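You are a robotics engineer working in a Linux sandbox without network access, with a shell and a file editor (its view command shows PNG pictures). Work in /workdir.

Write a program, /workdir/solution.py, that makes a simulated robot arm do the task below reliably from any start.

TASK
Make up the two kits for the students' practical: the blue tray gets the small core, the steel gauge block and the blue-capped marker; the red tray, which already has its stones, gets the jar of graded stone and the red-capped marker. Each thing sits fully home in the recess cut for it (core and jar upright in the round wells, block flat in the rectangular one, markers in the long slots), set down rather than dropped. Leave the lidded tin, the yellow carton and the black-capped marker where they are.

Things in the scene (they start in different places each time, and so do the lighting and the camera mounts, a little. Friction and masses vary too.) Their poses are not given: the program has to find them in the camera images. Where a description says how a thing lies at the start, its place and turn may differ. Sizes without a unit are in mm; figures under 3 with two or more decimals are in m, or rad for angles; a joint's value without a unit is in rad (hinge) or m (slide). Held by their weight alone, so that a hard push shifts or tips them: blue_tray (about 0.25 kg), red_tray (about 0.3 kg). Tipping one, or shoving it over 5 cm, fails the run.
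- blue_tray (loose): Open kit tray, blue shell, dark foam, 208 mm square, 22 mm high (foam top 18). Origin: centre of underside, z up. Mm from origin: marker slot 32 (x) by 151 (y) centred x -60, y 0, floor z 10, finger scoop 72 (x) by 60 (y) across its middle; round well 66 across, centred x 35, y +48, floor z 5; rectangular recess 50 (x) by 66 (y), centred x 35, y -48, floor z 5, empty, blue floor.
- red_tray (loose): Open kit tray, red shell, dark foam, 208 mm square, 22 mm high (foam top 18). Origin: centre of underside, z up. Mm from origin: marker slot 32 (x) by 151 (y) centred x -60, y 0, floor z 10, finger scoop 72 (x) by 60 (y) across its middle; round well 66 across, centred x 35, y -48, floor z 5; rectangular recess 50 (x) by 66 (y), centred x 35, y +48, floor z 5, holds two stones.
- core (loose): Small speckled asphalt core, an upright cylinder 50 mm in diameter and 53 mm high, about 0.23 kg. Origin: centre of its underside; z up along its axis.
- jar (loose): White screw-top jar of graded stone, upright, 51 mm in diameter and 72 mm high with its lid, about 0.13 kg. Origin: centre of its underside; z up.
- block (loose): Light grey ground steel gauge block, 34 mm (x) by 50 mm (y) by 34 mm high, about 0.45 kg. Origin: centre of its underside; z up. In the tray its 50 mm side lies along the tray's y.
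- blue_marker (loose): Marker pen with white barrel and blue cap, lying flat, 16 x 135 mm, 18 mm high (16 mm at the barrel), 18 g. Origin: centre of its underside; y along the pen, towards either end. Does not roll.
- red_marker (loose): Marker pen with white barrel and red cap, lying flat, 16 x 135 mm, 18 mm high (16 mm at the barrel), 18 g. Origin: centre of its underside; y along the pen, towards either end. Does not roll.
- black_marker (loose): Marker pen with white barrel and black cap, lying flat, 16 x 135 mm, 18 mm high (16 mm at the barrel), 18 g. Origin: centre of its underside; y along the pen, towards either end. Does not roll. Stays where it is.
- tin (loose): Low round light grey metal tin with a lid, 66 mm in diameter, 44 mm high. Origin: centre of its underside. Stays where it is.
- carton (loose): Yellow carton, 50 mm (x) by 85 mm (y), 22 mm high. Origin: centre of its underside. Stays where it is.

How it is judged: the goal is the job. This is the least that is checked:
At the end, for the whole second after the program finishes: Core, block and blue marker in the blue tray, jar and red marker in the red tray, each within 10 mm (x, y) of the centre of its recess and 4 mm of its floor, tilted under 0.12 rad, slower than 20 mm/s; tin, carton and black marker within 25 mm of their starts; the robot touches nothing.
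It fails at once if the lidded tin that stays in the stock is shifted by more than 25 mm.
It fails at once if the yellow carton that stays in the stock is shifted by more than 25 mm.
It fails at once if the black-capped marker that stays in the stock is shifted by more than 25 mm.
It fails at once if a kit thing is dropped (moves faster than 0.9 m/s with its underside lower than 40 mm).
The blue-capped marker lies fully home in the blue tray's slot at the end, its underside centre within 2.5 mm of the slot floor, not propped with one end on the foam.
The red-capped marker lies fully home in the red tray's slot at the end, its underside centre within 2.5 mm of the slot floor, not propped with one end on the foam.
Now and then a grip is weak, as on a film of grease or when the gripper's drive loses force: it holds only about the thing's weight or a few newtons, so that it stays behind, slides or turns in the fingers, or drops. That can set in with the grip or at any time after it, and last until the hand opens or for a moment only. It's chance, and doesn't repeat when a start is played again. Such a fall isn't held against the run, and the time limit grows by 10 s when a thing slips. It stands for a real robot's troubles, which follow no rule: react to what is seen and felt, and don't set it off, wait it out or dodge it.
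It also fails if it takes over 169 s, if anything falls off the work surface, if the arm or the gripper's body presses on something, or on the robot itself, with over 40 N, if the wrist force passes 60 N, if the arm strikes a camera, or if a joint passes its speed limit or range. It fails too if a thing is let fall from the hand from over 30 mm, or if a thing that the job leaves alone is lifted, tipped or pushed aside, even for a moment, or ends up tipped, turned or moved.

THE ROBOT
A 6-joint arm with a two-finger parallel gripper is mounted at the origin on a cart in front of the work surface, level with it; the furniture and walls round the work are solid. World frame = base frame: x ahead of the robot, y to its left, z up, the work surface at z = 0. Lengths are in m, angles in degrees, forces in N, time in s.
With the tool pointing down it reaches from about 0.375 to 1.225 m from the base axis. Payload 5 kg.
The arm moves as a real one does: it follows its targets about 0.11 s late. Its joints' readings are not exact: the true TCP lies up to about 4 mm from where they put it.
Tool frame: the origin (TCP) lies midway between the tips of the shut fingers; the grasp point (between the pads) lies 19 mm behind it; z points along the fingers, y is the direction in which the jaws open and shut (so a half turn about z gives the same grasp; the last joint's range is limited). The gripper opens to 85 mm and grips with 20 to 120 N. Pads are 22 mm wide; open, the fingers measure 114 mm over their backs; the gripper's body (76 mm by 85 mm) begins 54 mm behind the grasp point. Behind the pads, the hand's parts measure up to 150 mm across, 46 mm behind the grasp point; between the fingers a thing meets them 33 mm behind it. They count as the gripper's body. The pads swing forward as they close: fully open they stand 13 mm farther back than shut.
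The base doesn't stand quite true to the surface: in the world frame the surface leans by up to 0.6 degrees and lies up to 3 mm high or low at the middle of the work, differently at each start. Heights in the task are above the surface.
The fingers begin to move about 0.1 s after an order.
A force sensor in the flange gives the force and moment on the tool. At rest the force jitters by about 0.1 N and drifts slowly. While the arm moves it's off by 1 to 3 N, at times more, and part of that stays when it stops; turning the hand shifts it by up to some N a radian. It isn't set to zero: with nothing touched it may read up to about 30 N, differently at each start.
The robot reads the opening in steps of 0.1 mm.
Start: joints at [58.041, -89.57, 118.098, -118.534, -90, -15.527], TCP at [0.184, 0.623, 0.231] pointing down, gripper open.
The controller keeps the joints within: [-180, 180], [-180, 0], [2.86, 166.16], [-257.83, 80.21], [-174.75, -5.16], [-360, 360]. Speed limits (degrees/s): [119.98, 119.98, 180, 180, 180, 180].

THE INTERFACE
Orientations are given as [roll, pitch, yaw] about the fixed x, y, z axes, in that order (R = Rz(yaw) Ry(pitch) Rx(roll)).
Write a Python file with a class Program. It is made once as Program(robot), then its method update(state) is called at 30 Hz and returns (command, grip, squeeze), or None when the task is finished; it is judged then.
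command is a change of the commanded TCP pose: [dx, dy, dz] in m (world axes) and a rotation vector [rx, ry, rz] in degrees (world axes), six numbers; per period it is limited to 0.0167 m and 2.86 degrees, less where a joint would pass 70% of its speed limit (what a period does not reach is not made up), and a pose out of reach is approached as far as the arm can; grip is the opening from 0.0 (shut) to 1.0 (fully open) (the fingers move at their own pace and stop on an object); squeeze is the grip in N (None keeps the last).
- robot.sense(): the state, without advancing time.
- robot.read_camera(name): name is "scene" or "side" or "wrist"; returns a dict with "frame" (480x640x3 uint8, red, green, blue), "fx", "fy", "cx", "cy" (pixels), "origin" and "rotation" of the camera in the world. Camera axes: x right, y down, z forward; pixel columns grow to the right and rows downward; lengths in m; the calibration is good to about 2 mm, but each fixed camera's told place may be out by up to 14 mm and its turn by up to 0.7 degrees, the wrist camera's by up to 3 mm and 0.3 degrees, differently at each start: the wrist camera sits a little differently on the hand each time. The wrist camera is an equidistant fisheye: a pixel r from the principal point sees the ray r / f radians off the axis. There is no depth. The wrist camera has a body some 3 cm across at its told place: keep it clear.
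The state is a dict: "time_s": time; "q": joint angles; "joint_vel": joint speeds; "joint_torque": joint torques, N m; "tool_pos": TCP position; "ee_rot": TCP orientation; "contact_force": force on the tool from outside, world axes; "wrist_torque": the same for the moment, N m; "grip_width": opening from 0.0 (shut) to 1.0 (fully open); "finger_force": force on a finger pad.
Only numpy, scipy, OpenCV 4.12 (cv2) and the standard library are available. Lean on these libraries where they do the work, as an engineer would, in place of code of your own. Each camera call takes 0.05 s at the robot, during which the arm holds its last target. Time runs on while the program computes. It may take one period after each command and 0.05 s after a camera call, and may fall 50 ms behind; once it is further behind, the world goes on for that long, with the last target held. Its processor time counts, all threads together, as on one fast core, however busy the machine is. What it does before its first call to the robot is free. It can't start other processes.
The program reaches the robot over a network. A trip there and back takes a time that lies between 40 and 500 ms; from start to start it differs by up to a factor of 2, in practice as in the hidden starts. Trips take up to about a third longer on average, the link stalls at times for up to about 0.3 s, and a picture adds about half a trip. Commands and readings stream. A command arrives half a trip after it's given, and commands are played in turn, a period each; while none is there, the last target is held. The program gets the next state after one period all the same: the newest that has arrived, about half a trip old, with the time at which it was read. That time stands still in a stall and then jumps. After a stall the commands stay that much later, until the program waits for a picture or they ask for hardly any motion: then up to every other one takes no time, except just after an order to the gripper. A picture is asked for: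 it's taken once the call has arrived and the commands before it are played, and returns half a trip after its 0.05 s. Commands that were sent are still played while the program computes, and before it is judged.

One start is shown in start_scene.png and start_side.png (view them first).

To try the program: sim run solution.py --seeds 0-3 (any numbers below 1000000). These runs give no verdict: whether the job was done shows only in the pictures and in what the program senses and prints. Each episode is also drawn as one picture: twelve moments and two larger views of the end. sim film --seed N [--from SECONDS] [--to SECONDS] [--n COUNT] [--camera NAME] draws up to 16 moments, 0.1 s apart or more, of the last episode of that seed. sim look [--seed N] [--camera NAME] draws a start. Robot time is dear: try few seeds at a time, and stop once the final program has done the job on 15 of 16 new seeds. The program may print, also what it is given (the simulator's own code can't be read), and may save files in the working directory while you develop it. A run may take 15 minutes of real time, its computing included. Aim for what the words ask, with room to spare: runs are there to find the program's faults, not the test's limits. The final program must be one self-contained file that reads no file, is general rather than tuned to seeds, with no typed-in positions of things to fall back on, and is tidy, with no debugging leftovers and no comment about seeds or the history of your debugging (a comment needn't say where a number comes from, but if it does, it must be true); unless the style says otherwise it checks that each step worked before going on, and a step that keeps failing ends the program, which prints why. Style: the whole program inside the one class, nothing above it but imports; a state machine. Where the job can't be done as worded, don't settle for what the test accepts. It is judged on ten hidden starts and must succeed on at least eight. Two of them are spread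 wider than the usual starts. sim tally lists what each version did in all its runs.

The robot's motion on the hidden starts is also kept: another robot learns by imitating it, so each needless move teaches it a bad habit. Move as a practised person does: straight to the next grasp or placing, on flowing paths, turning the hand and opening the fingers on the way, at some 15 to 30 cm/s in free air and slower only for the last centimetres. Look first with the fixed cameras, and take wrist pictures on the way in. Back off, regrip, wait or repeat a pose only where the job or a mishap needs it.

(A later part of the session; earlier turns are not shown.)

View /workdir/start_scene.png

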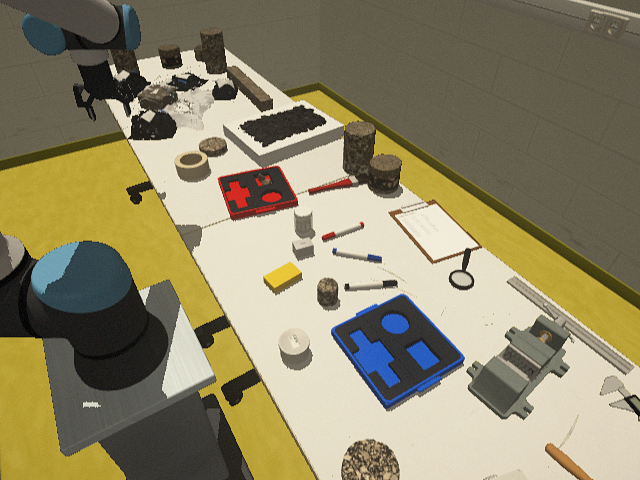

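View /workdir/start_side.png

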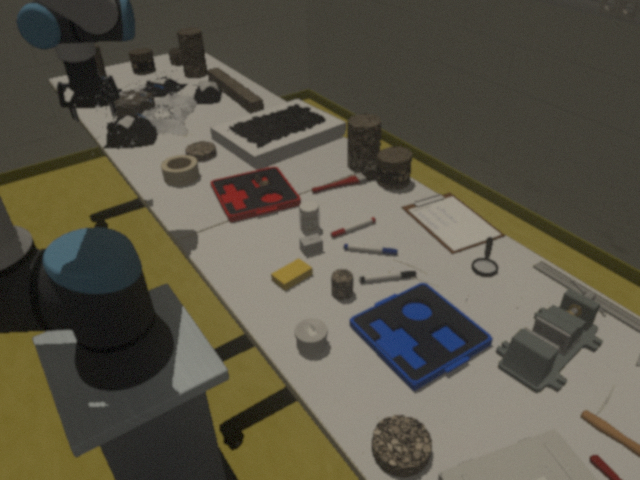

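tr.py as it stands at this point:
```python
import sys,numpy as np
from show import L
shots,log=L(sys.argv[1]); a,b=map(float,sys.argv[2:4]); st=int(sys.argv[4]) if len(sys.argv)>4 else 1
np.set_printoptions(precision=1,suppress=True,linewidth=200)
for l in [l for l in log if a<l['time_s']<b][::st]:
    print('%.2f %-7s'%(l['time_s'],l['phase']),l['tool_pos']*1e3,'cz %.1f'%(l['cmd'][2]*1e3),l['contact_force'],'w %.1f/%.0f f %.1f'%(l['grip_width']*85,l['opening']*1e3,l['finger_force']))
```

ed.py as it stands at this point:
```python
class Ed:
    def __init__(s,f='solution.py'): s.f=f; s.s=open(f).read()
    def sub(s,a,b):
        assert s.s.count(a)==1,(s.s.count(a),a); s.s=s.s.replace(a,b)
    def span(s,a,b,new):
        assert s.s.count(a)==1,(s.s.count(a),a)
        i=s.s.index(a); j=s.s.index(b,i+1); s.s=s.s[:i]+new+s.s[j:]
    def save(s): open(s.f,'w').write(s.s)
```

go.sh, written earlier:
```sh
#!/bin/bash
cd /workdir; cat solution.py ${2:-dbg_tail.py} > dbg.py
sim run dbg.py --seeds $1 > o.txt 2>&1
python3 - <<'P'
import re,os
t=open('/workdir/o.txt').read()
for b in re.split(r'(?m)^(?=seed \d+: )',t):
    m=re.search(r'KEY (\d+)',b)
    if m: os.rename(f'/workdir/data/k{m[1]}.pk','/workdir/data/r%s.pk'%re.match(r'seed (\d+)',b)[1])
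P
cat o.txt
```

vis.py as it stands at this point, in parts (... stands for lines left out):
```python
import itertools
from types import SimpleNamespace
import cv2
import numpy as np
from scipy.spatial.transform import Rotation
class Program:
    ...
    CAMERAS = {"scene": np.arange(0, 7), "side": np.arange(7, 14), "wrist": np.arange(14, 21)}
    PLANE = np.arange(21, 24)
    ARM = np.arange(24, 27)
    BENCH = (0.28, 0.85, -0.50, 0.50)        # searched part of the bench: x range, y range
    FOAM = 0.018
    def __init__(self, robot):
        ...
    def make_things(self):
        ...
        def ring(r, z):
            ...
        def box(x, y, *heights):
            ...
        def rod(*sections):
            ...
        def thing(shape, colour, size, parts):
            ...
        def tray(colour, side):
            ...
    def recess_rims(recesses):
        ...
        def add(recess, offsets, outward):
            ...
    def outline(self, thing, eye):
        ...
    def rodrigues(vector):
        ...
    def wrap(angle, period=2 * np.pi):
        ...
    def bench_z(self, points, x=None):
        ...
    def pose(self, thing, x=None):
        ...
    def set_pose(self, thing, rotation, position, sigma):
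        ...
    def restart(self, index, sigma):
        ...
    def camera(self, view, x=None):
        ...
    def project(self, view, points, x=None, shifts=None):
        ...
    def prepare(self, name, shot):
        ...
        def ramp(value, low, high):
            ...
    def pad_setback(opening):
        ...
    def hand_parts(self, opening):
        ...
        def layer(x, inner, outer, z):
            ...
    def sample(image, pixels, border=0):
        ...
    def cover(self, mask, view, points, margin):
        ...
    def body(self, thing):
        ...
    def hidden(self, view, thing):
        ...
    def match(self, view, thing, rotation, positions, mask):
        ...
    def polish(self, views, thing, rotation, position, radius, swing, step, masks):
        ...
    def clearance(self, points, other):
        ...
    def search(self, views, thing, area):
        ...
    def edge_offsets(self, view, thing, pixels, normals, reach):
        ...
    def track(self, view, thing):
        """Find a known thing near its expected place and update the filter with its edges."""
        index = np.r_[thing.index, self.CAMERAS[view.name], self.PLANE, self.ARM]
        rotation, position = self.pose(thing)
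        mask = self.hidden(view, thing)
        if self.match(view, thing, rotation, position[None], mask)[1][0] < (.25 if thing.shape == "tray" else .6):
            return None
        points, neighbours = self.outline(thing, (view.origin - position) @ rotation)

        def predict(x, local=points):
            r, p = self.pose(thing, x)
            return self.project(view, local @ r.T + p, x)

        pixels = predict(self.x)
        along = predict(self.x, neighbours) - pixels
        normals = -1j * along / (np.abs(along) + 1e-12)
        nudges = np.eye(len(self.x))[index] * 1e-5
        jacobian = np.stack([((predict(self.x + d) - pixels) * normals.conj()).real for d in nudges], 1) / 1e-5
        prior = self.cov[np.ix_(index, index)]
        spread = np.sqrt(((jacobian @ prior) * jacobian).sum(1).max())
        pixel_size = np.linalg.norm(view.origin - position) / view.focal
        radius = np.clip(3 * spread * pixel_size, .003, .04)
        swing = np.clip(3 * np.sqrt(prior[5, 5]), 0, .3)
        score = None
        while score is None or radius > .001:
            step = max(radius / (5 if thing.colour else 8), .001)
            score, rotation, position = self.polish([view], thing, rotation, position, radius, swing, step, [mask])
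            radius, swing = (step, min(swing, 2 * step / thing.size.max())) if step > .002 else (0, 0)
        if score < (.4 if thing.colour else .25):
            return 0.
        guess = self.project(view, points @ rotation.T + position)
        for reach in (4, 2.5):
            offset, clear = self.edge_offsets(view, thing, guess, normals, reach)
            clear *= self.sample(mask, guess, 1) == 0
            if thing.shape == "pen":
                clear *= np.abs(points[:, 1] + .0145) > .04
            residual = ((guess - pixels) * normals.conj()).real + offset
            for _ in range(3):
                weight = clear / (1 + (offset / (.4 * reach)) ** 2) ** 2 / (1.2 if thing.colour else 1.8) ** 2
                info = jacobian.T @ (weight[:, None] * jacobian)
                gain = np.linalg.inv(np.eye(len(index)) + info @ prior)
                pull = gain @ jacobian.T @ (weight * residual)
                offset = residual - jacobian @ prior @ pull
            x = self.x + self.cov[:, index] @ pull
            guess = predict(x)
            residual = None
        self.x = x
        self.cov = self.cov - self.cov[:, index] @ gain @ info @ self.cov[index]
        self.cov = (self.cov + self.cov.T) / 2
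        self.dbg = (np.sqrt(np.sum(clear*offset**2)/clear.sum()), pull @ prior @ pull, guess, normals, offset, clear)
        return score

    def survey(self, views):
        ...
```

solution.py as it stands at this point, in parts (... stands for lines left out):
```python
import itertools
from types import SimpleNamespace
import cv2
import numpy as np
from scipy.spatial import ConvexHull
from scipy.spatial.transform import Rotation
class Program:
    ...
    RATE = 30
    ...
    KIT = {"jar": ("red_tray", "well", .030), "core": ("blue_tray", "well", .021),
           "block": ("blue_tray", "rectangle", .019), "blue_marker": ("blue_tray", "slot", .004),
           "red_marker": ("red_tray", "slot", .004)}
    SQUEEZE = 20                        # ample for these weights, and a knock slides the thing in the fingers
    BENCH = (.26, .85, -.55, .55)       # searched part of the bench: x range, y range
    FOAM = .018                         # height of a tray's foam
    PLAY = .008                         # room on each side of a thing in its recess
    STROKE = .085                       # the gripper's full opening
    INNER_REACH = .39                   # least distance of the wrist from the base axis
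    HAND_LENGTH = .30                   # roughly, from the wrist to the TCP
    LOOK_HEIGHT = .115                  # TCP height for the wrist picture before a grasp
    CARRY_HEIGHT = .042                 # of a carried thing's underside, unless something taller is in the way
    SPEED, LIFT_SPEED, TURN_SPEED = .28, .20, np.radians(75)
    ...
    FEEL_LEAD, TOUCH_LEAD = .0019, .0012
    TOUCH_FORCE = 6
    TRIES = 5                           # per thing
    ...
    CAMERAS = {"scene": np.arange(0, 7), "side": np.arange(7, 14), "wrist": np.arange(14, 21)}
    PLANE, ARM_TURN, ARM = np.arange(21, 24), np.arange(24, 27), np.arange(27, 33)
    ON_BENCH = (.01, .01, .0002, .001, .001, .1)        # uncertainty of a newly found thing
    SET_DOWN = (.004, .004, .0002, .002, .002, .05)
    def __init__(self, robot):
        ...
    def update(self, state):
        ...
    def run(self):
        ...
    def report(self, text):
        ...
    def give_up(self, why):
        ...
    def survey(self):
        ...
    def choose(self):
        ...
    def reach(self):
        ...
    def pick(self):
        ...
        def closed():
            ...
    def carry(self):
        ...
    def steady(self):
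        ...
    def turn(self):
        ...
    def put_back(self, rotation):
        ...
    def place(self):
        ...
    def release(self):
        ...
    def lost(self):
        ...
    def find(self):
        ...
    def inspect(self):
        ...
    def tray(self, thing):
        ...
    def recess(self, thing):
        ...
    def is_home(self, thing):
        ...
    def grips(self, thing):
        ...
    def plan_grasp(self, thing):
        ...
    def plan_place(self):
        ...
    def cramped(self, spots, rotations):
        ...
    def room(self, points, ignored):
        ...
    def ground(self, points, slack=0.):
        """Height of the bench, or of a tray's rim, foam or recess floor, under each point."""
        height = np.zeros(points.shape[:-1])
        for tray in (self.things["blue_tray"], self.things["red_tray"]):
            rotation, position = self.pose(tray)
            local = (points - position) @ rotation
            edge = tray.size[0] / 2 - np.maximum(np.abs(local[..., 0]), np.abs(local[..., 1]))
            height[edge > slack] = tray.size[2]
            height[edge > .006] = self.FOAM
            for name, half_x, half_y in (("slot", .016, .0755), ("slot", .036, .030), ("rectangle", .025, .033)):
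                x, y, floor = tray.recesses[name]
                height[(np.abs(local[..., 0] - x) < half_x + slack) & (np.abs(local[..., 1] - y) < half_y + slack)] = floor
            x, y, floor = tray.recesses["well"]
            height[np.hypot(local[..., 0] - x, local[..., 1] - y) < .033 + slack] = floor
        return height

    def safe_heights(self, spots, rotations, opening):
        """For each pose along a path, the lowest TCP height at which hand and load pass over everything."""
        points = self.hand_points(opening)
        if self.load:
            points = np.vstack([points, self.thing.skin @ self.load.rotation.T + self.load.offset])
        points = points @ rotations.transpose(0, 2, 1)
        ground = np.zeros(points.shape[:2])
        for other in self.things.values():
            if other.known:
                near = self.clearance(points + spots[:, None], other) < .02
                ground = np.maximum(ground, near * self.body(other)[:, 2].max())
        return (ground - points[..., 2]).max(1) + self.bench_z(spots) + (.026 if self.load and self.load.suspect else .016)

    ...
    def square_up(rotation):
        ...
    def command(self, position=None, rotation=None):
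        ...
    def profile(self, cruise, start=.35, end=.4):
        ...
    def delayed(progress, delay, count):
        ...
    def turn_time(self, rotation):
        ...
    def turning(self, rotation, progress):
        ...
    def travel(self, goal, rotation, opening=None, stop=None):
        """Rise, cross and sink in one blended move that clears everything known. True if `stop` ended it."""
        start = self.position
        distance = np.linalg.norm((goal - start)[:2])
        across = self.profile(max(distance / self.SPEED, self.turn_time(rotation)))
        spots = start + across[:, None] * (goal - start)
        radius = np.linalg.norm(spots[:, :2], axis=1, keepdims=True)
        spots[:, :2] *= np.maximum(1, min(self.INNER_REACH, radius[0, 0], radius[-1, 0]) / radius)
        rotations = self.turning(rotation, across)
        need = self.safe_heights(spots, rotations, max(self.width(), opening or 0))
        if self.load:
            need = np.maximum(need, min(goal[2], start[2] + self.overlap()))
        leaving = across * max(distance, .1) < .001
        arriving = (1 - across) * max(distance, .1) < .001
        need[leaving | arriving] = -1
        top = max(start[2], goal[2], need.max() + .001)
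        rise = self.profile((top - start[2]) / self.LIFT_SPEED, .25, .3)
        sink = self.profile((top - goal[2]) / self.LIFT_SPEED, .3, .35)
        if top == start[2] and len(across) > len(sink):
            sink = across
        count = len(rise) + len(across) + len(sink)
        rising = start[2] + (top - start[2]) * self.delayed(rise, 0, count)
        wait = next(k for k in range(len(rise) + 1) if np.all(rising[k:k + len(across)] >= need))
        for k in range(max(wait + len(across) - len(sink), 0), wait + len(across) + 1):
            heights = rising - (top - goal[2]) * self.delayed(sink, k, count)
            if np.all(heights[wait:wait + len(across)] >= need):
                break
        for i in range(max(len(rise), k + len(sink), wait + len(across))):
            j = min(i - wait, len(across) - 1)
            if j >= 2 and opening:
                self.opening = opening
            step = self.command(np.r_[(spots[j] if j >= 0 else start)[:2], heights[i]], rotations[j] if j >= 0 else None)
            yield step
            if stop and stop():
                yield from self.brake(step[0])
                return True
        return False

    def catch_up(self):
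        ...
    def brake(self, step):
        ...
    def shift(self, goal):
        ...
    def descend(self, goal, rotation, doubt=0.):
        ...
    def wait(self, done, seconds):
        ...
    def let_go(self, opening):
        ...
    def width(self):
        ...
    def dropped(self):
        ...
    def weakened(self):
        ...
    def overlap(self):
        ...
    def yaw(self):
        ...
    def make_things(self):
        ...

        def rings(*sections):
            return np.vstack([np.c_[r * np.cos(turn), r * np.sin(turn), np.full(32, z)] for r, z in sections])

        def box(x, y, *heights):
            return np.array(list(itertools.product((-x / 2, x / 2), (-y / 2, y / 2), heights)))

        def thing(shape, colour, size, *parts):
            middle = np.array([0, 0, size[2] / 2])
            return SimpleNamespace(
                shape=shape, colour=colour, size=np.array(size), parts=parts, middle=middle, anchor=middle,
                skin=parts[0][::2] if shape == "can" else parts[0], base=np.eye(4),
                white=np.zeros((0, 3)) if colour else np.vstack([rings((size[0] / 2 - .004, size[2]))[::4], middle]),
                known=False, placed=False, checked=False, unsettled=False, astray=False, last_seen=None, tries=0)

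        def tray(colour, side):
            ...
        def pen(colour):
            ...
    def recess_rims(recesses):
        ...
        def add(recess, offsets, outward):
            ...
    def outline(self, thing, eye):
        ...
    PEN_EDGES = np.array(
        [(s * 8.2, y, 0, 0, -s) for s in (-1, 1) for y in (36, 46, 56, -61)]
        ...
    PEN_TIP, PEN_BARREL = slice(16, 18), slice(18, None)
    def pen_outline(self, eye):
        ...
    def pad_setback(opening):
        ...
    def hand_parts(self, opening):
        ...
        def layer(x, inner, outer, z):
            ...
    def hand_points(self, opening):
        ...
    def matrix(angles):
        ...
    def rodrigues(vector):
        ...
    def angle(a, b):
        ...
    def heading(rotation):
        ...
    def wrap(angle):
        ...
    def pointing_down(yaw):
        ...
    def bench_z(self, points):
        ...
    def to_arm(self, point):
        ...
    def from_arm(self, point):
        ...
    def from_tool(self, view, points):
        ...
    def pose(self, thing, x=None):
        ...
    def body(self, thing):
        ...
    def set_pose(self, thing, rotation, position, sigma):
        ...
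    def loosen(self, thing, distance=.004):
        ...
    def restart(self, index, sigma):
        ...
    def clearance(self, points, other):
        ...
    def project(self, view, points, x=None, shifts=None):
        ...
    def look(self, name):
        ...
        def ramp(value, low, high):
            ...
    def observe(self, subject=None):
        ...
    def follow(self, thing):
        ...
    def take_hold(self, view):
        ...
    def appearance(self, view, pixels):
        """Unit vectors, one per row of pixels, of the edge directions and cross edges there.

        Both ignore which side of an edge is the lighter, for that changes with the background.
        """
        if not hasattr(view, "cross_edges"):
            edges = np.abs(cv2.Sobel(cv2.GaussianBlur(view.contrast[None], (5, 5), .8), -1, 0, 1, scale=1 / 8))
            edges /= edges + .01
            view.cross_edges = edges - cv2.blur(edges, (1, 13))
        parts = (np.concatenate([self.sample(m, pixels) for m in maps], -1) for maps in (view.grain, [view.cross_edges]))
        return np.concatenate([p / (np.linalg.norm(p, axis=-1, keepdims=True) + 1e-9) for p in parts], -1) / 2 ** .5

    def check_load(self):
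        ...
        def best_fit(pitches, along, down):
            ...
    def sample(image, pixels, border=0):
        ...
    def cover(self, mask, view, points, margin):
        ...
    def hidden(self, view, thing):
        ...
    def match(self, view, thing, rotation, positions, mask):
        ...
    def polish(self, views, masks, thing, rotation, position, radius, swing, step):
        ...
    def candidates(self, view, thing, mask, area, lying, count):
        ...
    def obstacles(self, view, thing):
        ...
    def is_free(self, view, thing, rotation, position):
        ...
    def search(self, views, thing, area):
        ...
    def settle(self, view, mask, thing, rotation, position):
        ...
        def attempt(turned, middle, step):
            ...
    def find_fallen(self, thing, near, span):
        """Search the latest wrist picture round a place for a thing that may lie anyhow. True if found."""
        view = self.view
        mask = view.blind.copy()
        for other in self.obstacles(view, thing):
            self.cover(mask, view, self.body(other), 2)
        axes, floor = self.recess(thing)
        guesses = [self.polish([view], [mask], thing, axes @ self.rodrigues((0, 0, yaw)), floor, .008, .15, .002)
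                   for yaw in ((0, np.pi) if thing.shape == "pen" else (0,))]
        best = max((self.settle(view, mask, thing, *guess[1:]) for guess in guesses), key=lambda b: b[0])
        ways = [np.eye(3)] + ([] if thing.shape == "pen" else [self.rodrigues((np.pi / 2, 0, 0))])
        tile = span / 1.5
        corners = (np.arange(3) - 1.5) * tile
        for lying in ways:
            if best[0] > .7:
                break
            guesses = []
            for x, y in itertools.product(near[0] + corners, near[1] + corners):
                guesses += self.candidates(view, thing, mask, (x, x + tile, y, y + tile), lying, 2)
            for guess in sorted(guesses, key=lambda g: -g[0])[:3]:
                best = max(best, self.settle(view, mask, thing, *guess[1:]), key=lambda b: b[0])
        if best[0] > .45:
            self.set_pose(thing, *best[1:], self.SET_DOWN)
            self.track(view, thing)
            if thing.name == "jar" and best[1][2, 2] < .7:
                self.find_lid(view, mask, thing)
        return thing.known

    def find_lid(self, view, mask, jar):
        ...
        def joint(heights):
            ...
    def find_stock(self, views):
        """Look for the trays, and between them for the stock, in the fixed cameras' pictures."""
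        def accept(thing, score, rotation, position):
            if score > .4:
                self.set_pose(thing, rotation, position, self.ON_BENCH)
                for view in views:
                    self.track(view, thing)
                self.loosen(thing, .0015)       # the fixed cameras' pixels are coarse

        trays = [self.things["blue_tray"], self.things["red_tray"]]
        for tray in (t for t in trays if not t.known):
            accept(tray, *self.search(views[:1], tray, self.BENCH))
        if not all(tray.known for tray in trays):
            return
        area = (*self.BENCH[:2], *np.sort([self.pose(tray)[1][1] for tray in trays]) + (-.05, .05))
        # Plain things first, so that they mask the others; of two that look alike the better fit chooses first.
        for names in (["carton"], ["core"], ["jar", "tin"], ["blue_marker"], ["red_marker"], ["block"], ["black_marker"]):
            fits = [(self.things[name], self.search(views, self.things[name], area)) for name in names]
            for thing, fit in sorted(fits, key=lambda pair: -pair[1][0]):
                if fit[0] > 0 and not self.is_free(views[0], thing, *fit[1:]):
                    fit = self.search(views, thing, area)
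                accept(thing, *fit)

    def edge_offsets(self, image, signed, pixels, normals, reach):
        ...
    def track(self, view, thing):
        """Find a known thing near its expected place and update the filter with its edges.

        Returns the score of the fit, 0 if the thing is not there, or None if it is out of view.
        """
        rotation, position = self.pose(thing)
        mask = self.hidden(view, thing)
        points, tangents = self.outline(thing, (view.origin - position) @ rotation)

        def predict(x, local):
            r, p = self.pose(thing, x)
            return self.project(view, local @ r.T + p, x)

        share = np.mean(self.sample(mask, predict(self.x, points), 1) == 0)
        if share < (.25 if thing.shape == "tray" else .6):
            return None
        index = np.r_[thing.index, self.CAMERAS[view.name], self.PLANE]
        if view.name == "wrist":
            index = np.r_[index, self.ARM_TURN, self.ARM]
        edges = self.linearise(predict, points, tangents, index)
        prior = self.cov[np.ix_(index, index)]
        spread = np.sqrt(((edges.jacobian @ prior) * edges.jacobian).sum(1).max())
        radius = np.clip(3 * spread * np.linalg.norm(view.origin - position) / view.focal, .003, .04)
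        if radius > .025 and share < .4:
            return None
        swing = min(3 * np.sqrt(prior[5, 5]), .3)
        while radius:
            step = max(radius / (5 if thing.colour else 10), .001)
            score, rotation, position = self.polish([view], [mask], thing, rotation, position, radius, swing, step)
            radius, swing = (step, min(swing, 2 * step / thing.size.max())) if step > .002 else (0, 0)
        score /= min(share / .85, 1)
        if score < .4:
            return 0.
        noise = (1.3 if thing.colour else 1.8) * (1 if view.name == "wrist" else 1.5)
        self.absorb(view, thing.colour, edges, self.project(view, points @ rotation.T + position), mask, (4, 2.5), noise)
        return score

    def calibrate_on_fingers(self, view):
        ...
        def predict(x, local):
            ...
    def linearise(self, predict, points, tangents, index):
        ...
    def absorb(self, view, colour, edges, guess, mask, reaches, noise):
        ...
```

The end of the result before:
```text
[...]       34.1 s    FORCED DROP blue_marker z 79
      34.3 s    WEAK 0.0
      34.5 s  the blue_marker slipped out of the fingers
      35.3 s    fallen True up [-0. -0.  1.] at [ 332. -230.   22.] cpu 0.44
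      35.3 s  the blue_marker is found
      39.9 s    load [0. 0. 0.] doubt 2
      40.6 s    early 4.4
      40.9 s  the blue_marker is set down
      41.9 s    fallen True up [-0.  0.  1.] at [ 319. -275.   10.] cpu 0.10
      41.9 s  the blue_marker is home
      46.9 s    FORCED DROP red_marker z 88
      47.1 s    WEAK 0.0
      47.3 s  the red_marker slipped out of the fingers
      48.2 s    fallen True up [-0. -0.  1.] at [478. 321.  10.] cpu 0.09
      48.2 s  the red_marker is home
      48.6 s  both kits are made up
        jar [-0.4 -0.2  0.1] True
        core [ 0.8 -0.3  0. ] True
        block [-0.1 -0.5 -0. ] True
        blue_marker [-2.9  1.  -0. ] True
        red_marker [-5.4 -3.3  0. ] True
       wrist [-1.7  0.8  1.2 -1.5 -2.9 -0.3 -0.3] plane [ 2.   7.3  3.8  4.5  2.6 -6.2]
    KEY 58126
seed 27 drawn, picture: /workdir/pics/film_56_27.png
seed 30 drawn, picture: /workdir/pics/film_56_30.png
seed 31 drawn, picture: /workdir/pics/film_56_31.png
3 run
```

```bash
cd /workdir && cat pickpics.py; python3 pickpics.py 30:59.4 30:62 30:66.3 30:70.5 27:17.6 27:26.3 27:31.6 27:83; python3 tr.py 27 15.5 26 8; grep -n " see " o.txt | sed -n 1,30p
```

View /workdir/m.png

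```text
from show import *
ims=[]
for a in sys.argv[1:]:
    s,t=a.split(':'); shots,_=L(s); ims.append(draw(min(shots,key=lambda e:abs(e['state']['time_s']-float(t)))))
cv2.imwrite('m.png',grid(ims,3))
15.52 carry   [542.5 -32.   59.1] cz 59.5 [-3.3  3.2  1.3] w 49.3/0 f 21.2
15.78 carry   [ 554.  -102.1   59.4] cz 59.5 [-3.   1.4  0.1] w 49.3/0 f 21.1
16.05 carry   [ 565.8 -174.3   59.5] cz 59.5 [-4.4  1.8  3.4] w 54.5/0 f 0.0
16.32 steady  [ 574.9 -231.5   59.4] cz 59.5 [-4.4  3.1  2.1] w 50.4/0 f 20.8
16.86 carry   [ 575.5 -235.8   59.2] cz 63.2 [-4.6  6.2  2.3] w 50.3/0 f 20.6
17.12 carry   [ 575.1 -237.    64.9] cz 66.4 [-2.6  3.3  2.3] w 50.1/0 f 20.5
17.39 carry   [ 560.2 -266.7   66.2] cz 61.2 [-3.4  1.   0.6] w 50.1/0 f 20.7
17.92 place   [ 551.  -284.6   58.5] cz 55.6 [-3.6  2.2  0.4] w 50.1/0 f 20.7
18.18 place   [ 550.3 -284.2   55.6] cz 53.7 [-3.4  1.3  1.4] w 50.1/0 f 20.7
18.45 place   [ 550.7 -284.5   53.7] cz 51.8 [-0.5  0.8  6. ] w 50.1/0 f 21.4
18.72 place   [ 550.9 -284.8   52. ] cz 50.1 [-0.1  0.6  7.8] w 50.1/0 f 21.8
18.98 place   [ 551.  -284.9   50.5] cz 48.6 [-0.8 -0.   9.2] w 50.1/0 f 22.3
19.25 place   [ 551.2 -285.    49.1] cz 47.2 [ 0.3 -0.3 10.7] w 50.1/0 f 22.8
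19.52 place   [ 551.3 -285.1   48. ] cz 46.1 [ 0.7 -0.4 12. ] w 50.1/0 f 23.3
19.78 place   [ 551.3 -285.2   46.9] cz 45.0 [ 0.7 -1.1 13. ] w 50.1/0 f 23.4
20.05 place   [ 551.4 -285.2   45.8] cz 43.9 [ 1.  -0.4 11.5] w 50.1/0 f 22.5
20.32 place   [ 551.3 -285.1   44.7] cz 42.8 [ 0.8 -0.8 12.1] w 50.1/0 f 22.4
20.58 place   [ 551.2 -285.1   43.4] cz 41.5 [ 0.  -0.8 11.1] w 50.1/0 f 21.4
20.85 place   [ 551.3 -285.1   42.2] cz 40.3 [ 0.3 -0.4 12.7] w 50.1/0 f 20.9
21.12 place   [ 551.4 -285.2   41.2] cz 39.3 [ 1.4 -0.7 13.7] w 50.1/0 f 20.4
21.38 place   [ 551.4 -285.2   40.2] cz 38.3 [ 1.  -1.  13.9] w 50.1/0 f 19.8
21.65 place   [ 551.3 -285.1   39.1] cz 37.2 [ 1.2 -0.3 12. ] w 50.1/0 f 19.2
21.92 place   [ 551.2 -285.    37.9] cz 36.0 [ 0.8 -0.3  9.9] w 50.0/0 f 19.5
22.18 place   [ 551.1 -284.9   36.5] cz 34.6 [-0.2 -0.6  9.2] w 49.9/0 f 19.5
22.45 place   [ 551.  -284.9   35. ] cz 33.1 [-0.5 -0.4  8.5] w 49.9/0 f 19.7
22.72 place   [ 550.9 -284.8   33.4] cz 31.5 [-1.  -0.1  7.8] w 49.7/0 f 19.8
22.98 place   [ 550.9 -284.8   31.7] cz 29.8 [-1.1 -0.2  6.9] w 49.7/0 f 19.8
23.25 place   [ 550.9 -284.8   30. ] cz 28.1 [-0.3  0.7  6.6] w 49.6/0 f 19.9
23.52 place   [ 550.8 -284.7   28.2] cz 26.3 [-0.3  0.9  6.7] w 49.6/0 f 20.0
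23.78 place   [ 550.8 -284.7   26.4] cz 24.5 [-1.1  0.4  5.7] w 49.5/0 f 20.0
24.05 place   [ 550.8 -284.6   24.6] cz 22.7 [-1.3  0.5  6. ] w 49.5/0 f 20.1
24.32 place   [ 550.7 -284.6   22.9] cz 21.7 [-0.7  0.8  6.1] w 49.3/0 f 20.1
24.58 place   [ 550.7 -284.6   21.9] cz 20.7 [-0.9  0.7  5.8] w 49.3/0 f 20.2
24.85 place   [ 550.8 -284.6   20.9] cz 19.7 [-0.8  0.6  6.5] w 49.3/0 f 20.2
25.12 release [ 550.8 -284.7   19.9] cz 18.9 [-0.7  1.4  7.5] w 49.3/65 f 20.2
25.38 find    [ 550.4 -284.3   19. ] cz 19.6 [-3.5  2.2  3.2] w 64.3/65 f 0.0
25.65 find    [ 550.1 -284.1   23.9] cz 59.3 [-3.9  0.9  1.5] w 65.4/65 f 0.0
25.92 find    [ 550.5 -284.2   68.6] cz 110.9 [-2.4  1.6  1.8] w 65.4/85 f 0.0
4:       4.2 s    see red_tr:0.91/9.2 red_ma:0.91/6.5 black_:0.98/2.2 jar:0.82/2.9
8:       7.5 s    see red_tr:0.94/3.3
11:       8.7 s    see red_tr:0.94/5.2 red_ma:0.97/0.5 black_:0.94/0.2
14:      11.0 s    see red_tr:0.91/1.8 jar:0.00/0.0 jar:0.00/0.0
16:      11.7 s    see red_tr:0.89/0.5 carton:0.71/2.5 block:0.93/1.3
19:      13.4 s    see blue_t:0.99/2.7 carton:0.90/0.4 block:0.91/0.1 core:0.94/2.4
23:      16.7 s    see blue_t:0.00/0.0 blue_t:1.04/30.0 blue_m:0.98/0.4
25:      17.7 s    see blue_m:0.97/0.0 block:0.93/0.3 blue_t:0.85/0.6
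29:      26.4 s    see blue_t:0.00/0.0 blue_t:0.83/19.4 blue_m:0.98/0.1 block:0.84/0.1
32:      27.8 s    see carton:0.92/0.2 blue_m:0.99/0.2 block:0.88/0.0
36:      31.7 s    see blue_t:0.78/0.9 core:0.48/3.6
39:      33.5 s    see blue_t:0.94/0.8 core:0.61/1.2 block:0.84/0.5
40:      37.1 s    see core:0.55/0.8 blue_t:0.94/0.4
44:      40.7 s    see blue_t:0.89/0.1 red_ma:0.99/0.5 core:0.00/0.0 core:0.00/0.0 tin:0.72/2.4 black_:0.98/0.2 blue_m:0.98/0.2
45:      44.2 s    see block:0.94/7.1 blue_t:1.00/0.4
49:      48.0 s    see tin:0.87/0.2 red_ma:0.96/0.0
53:      52.6 s    see red_tr:0.87/0.8
56:      53.6 s    see red_tr:0.96/0.2 red_ma:0.93/0.1
57:      57.4 s    see red_tr:0.92/0.2
61:      60.6 s    see red_tr:0.89/0.3 carton:0.89/0.3 jar:0.77/0.4
62:      70.0 s    see carton:0.90/0.2 jar:0.69/1.2
63:      78.1 s    see red_ma:0.86/3.8 red_tr:0.91/0.1
67:      80.4 s    see red_tr:0.96/0.1 red_ma:0.83/0.6 jar:0.88/4.0
68:      83.1 s    see blue_t:0.83/0.0 blue_m:0.74/3.7 block:0.95/0.2
71:      84.9 s    see blue_t:0.94/0.1 blue_m:0.84/0.1 tin:0.91/0.2 block:0.97/0.2 core:0.77/0.1
72:      94.6 s    see blue_t:0.96/0.2 blue_m:0.79/1.0 block:0.93/0.1 core:0.91/0.7
73:     102.5 s    see carton:0.79/0.0 red_ma:0.00/0.0 red_ma:0.00/0.0 jar:0.59/0.1 block:0.92/0.1 blue_t:0.98/0.1
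77:     105.7 s    see blue_t:0.84/0.1 blue_m:0.77/0.4 block:0.92/0.0
80:     106.1 s    see blue_t:0.94/0.1 blue_m:0.78/0.2 core:0.77/0.0 block:0.92/0.0
81:     109.0 s    see red_tr:0.88/0.1 carton:0.84/0.1 jar:0.81/1.1
```

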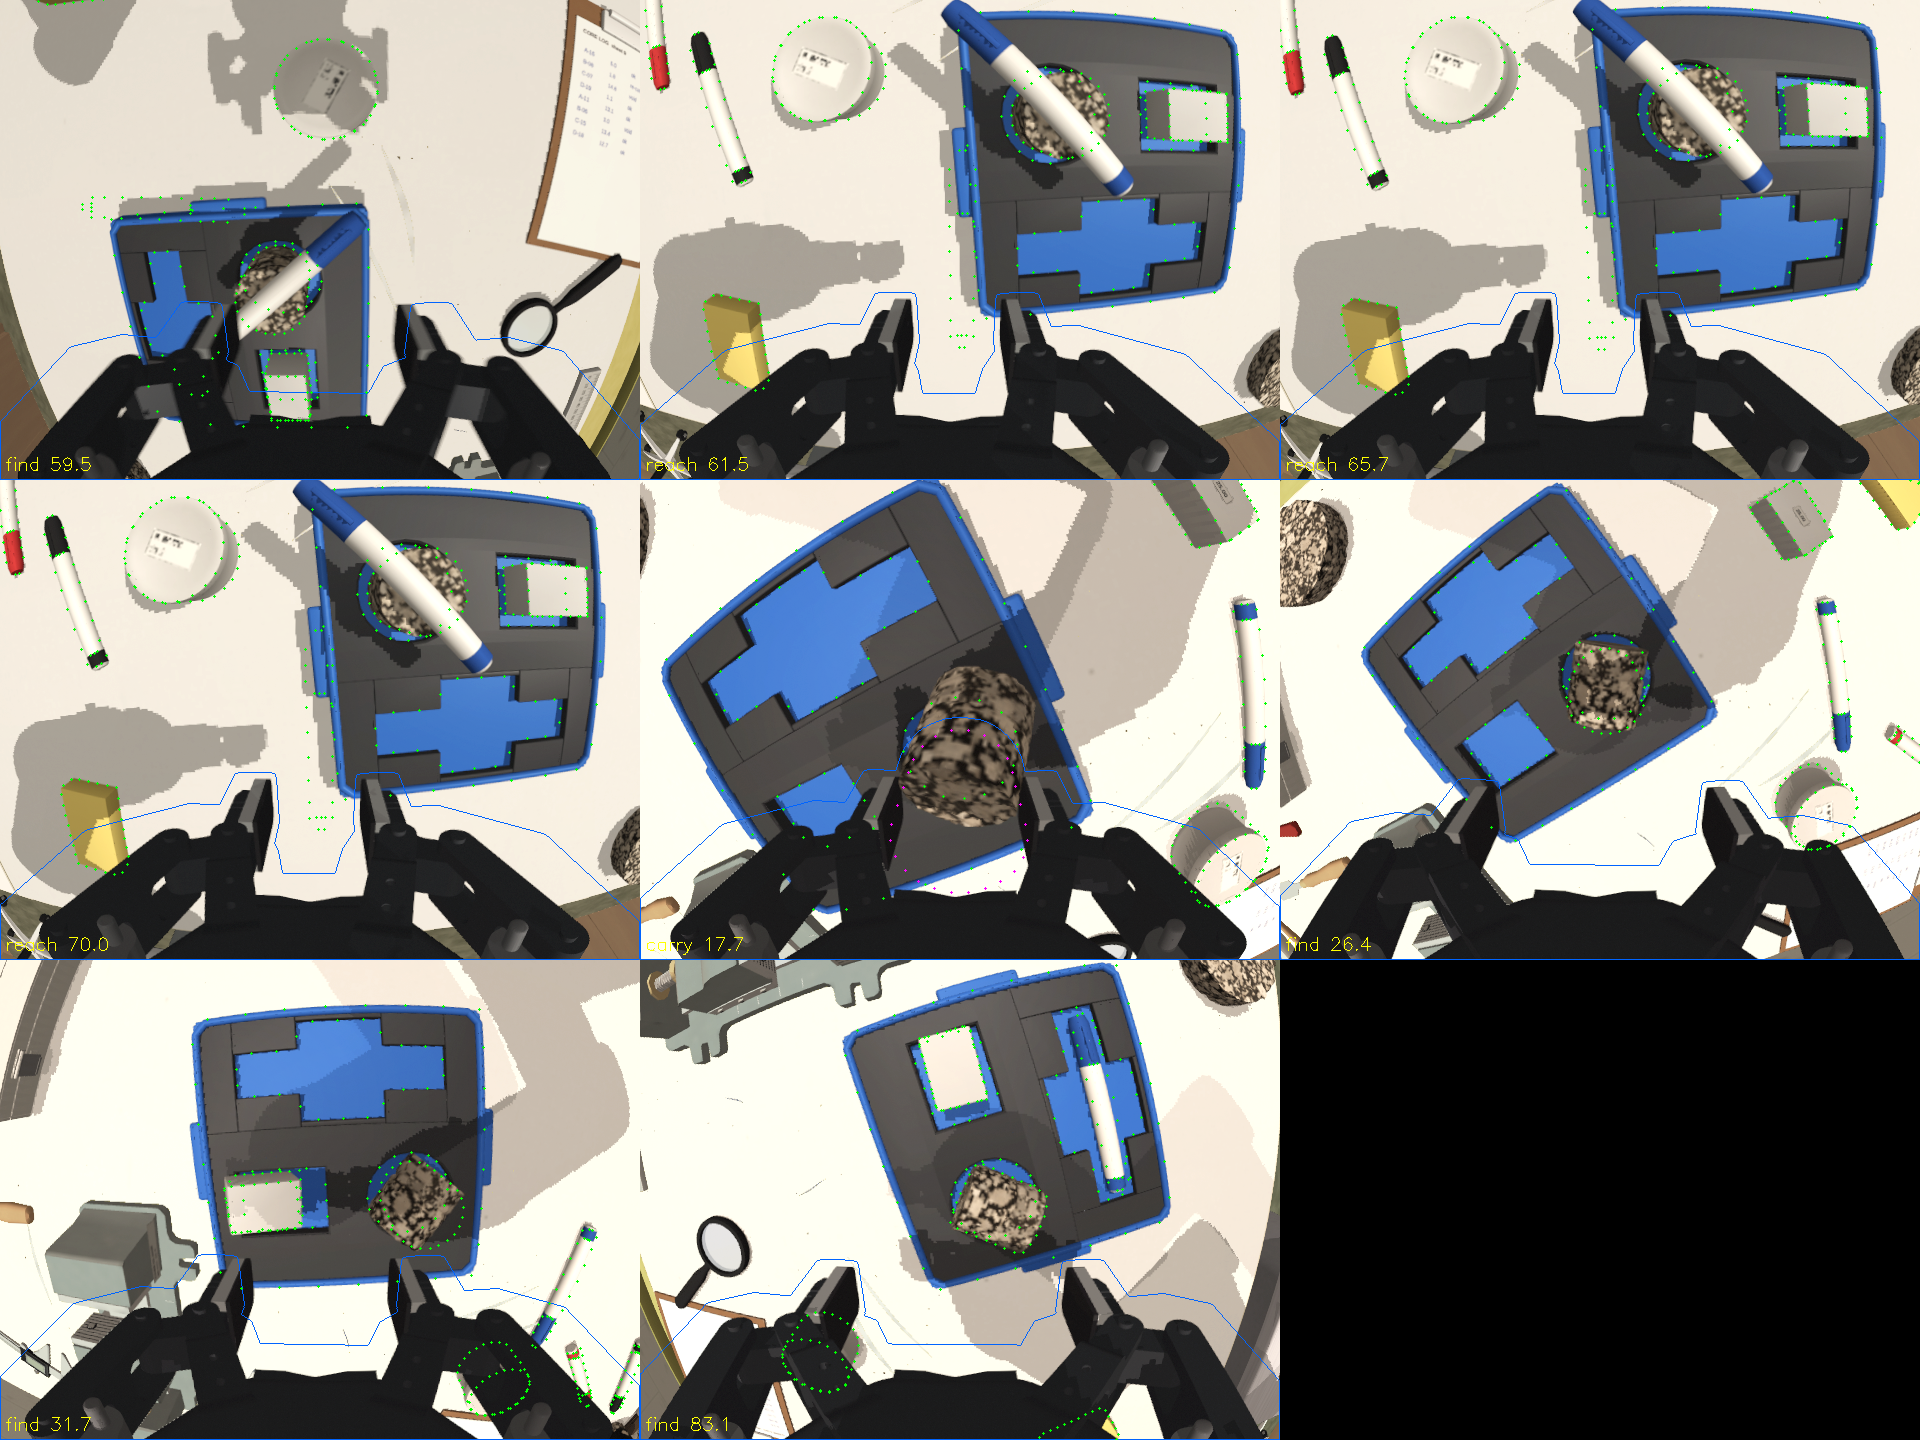

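```bash
cd /workdir && cat > e.py <<'E'
from ed import Ed
e=Ed()
e.sub("            if best[0] > .7:\n","            if best[0] > (.85 if thing.colour else .7):\n")
e.sub('''                height[(np.abs(local[..., 0] - x) < half_x + slack) & (np.abs(local[..., 1] - y) < half_y + slack)] = floor
''','''                outside = np.maximum(np.abs(local[..., 0] - x) - half_x, np.abs(local[..., 1] - y) - half_y)
                height[outside < slack] = floor
''')
e.sub('''        return (ground - points[..., 2]).max(1) + self.bench_z(spots) + (.026 if self.load and self.load.suspect else .016)
''','''        margin = .026 if self.load and self.load.suspect else .016
        return (ground - points[..., 2]).max(1) + self.bench_z(spots) + margin
''')
e.sub('''            step = self.command(np.r_[(spots[j] if j >= 0 else start)[:2], heights[i]], rotations[j] if j >= 0 else None)
''','''            spot, turned = (spots[j], rotations[j]) if j >= 0 else (start, None)
            step = self.command(np.r_[spot[:2], heights[i]], turned)
''')
e.sub('''        parts = (np.concatenate([self.sample(m, pixels) for m in maps], -1) for maps in (view.grain, [view.cross_edges]))
''','''        parts = np.concatenate([self.sample(m, pixels) for m in view.grain], -1), self.sample(view.cross_edges, pixels)
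''')
e.sub('''        for names in (["carton"], ["core"], ["jar", "tin"], ["blue_marker"], ["red_marker"], ["block"], ["black_marker"]):
''','''        for names in (["carton"], ["core"], ["jar", "tin"], ["blue_marker"], ["red_marker"], ["block"],
                      ["black_marker"]):
''')
e.sub('''        self.absorb(view, thing.colour, edges, self.project(view, points @ rotation.T + position), mask, (4, 2.5), noise)
''','''        guess = self.project(view, points @ rotation.T + position)
        self.absorb(view, thing.colour, edges, guess, mask, (4, 2.5), noise)
''')
e.sub('''        def thing(shape, colour, size, *parts):
''','''        def thing(shape, colour, size, *parts):
            # placed: set down in its recess; checked: felt or seen to be home there;
            # unsettled: may have moved since it was last seen; astray: had to be searched for.
''')
e.save()
E
python3 e.py; awk 'length>120{print FILENAME": "FNR": "length}' solution.py; python3 -m pyflakes solution.py 2>&1 | head; python3 - <<'P'
import re
s=open('/workdir/solution.py').read()
for n in re.findall(r'def (\w+)',s)+re.findall(r'\b([A-Z_]{4,})\b',s):
    if len(re.findall(r'\b'+n+r'\b',s))<2: print('unused',n)
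P
sed -n 262,300p solution.py; ./go.sh 32-35 | grep -v " see "
```

```text
unused __init__
unused MORPH_OPEN
unused MORPH_CLOSE
unused INTER_NEAREST
unused INTER_LINEAR
            spot = spot * max(1, self.INNER_REACH / np.linalg.norm(spot[:2]))
            yaw = self.yaw() + turn * np.sign(self.state["q"][5])
            yield from self.travel(np.r_[spot[:2], height], self.pointing_down(yaw), self.STROKE)
            thing.known = thing.placed = thing.checked = False
            self.observe()
            if self.find_fallen(thing, spot, span):
                thing.placed = thing.checked = self.is_home(thing)
                thing.unsettled, thing.astray = False, True
                self.report(f"the {thing.name} is {'home' if thing.placed else 'found'}")
                return "choose"
        return self.give_up(f"the {thing.name} cannot be found")

    def inspect(self):
        """Rise clear of the work; look again at any thing that a later picture has put in doubt."""
        yield from self.shift(np.r_[self.position[:2], max(self.position[2], self.LOOK_HEIGHT)])
        self.observe()
        for thing in (self.things[name] for name in self.KIT):
            if not thing.checked and thing.tries < self.TRIES:
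                self.thing, thing.tries = thing, thing.tries + 1
                return "find"
            if not thing.checked:
                return self.give_up(f"the {thing.name} does not seem to stay home")
        self.report("both kits are made up")
        return "done"

    # ---------------------------------------------------------------- planning

    def tray(self, thing):
        return self.things[self.KIT[thing.name][0]]

    def recess(self, thing):
        """Rotation and floor centre of the thing's recess."""
        rotation, position = self.pose(self.tray(thing))
        return rotation, position + rotation @ self.tray(thing).recesses[self.KIT[thing.name][1]]

    def is_home(self, thing):
        """Whether the thing, as last seen, lies level within its recess."""
        rotation, position = self.pose(thing)
        axes, floor = self.recess(thing)
seed 32: ran (42.17 s, 1.54 s of it while the program computed)
  peaks (forces smoothed over 0.04 s; joint_speed as a share of its limit): {'wrist_N': 35.32, 'joint_speed': 0.35}
  printed:
       7.0 s    load [0. 0. 0.] doubt 2
       8.3 s    early -0.1
       8.6 s  the jar is set down
      14.2 s    load [0. 0. 0.] doubt 2
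      15.5 s    early 0.3
      15.8 s  the core is set down
      20.6 s    load [0. 0. 0.] doubt 2
      21.8 s    early 0.6
      22.1 s  the block is set down
      28.4 s    load [0. 0. 0.] doubt 2
      30.2 s    early -2.6
      30.5 s  the blue_marker is set down
      36.0 s    WEAK 7.2
      36.5 s  the grip on the red_marker has weakened
      36.7 s    load [0. 0. 0.] doubt 6
      37.3 s    load [0. 0. 0.] doubt 6
      38.8 s    early 2.4
      39.1 s  the red_marker is set down
      40.2 s    fallen True up [-0. -0.  1.] at [384. 400.  10.] cpu 0.28
      40.2 s  the red_marker is home
      40.7 s  both kits are made up
        jar [ 0.9 -0.1 -0. ] True
        core [ 1.1 -0.4  0. ] True
        block [0.4 0.3 0. ] True
        blue_marker [-1.3 -1.4 -0. ] True
        red_marker [ 2.9  1.6 -0. ] True
       wrist [ 0.5 -0.4  1.3  1.3 -0.8  0.  -0.1] plane [ 2.   0.4  2.   4.2  1.4 -4.3]
    KEY 84838
seed 33: ran (40.5 s, 0.98 s of it while the program computed)
  peaks (forces smoothed over 0.04 s; joint_speed as a share of its limit): {'wrist_N': 33.4, 'joint_speed': 0.58}
  printed:
       7.7 s    load [0. 0. 0.] doubt 2
       9.3 s    early -1.4
       9.6 s  the jar is set down
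      14.9 s    load [0. 0. 0.] doubt 2
      16.1 s    early 1.3
      16.4 s  the core is set down
      21.1 s    load [0. 0. 0.] doubt 2
      22.3 s    early 0.5
      22.6 s  the block is set down
      28.7 s    load [0. 0. 0.] doubt 2
      29.9 s    early 0.6
      30.2 s  the blue_marker is set down
      36.2 s    load [0. 0. 0.] doubt 2
      37.6 s    early -0.2
      37.9 s  the red_marker is set down
      39.0 s  both kits are made up
        jar [ 1.2 -0.1 -0. ] True
        core [0.  0.6 0.1] True
        block [ 0.8 -0.4  0.1] True
        blue_marker [ 0.  -0.2 -0. ] True
        red_marker [-2.6  0.9 -0. ] True
       wrist [ 0.1  2.3  0.9 -0.8 -0.3  0.2 -0.5] plane [-1.2 -7.  -0.4  2.5  0.7 -5.3]
    KEY 69249
seed 34: ran (40.49 s, 0.84 s of it while the program computed)
  peaks (forces smoothed over 0.04 s; joint_speed as a share of its limit): {'wrist_N': 25.76, 'joint_speed': 0.44}
  printed:
       7.6 s    load [0. 0. 0.] doubt 2
       9.1 s    early -1.4
       9.4 s  the jar is set down
      15.2 s    load [0. 0. 0.] doubt 2
      16.4 s    early -0.4
      16.7 s  the core is set down
      22.9 s    load [0. 0. 0.] doubt 2
      24.1 s    early 0.5
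      24.4 s  the block is set down
      29.0 s    load [0. 0. 0.] doubt 2
      30.3 s    early -0.2
      30.5 s  the blue_marker is set down
      36.5 s    load [0. 0. 0.] doubt 2
      37.7 s    early 0.3
      38.0 s  the red_marker is set down
      39.0 s  both kits are made up
        jar [-0.7 -0.3  0. ] True
        core [1.  1.1 0.2] True
        block [0.  0.1 0. ] True
        blue_marker [ 0.4  0.2 -0. ] True
        red_marker [ 0.3  0.9 -0. ] True
       wrist [ 1.4 -1.8  0.5  0.  -2.  -0.3 -0.5] plane [-2.1 -0.   1.4  2.4 -0.4 -8. ]
    KEY 101758
seed 35: ran (48.98 s, 1.1 s of it while the program computed)
  peaks (forces smoothed over 0.04 s; joint_speed as a share of its limit): {'wrist_N': 25.75, 'joint_speed': 0.46}
  printed:
       7.6 s    load [0. 0. 0.] doubt 2
       9.2 s    early -1.2
       9.5 s  the jar is set down
      14.6 s    load [0. 0. 0.] doubt 2
      15.7 s    early 1.1
      16.0 s  the core is set down
      21.5 s    load [0. 0. 0.] doubt 2
      22.7 s    early -0.1
      23.0 s  the block is set down
      28.7 s    load [0. 0. 0.] doubt 2
      30.1 s    early -0.3
      30.4 s  the blue_marker is set down
      34.7 s  the grip on the red_marker is 0 mm wide
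      37.8 s  the grip on the red_marker is 0 mm wide
      40.9 s  the grip on the red_marker is 0 mm wide
      44.0 s  the grip on the red_marker is 0 mm wide
      47.1 s  the grip on the red_marker is 0 mm wide
      47.6 s  stopping: the red_marker is still not home after 5 tries
        jar [ 0.3  0.2 -0. ] True
        core [ 1.3 -0.6  0. ] True
        block [0.4 0.1 0. ] True
        blue_marker [0.  0.2 0. ] True
        red_marker [250.7 -83.2 -10.1] False
       wrist [-0.6 -1.3 -1.1 -0.6  0.7  2.1  0.3] plane [ -0.1  -3.1   3.5   2.2   0.2 -11.5]
    KEY 71438
seed 32 drawn, picture: /workdir/pics/film_60_32.png
seed 33 drawn, picture: /workdir/pics/film_60_33.png
seed 34 drawn, picture: /workdir/pics/film_60_34.png
seed 35 drawn, picture: /workdir/pics/film_60_35.png
4 run
```

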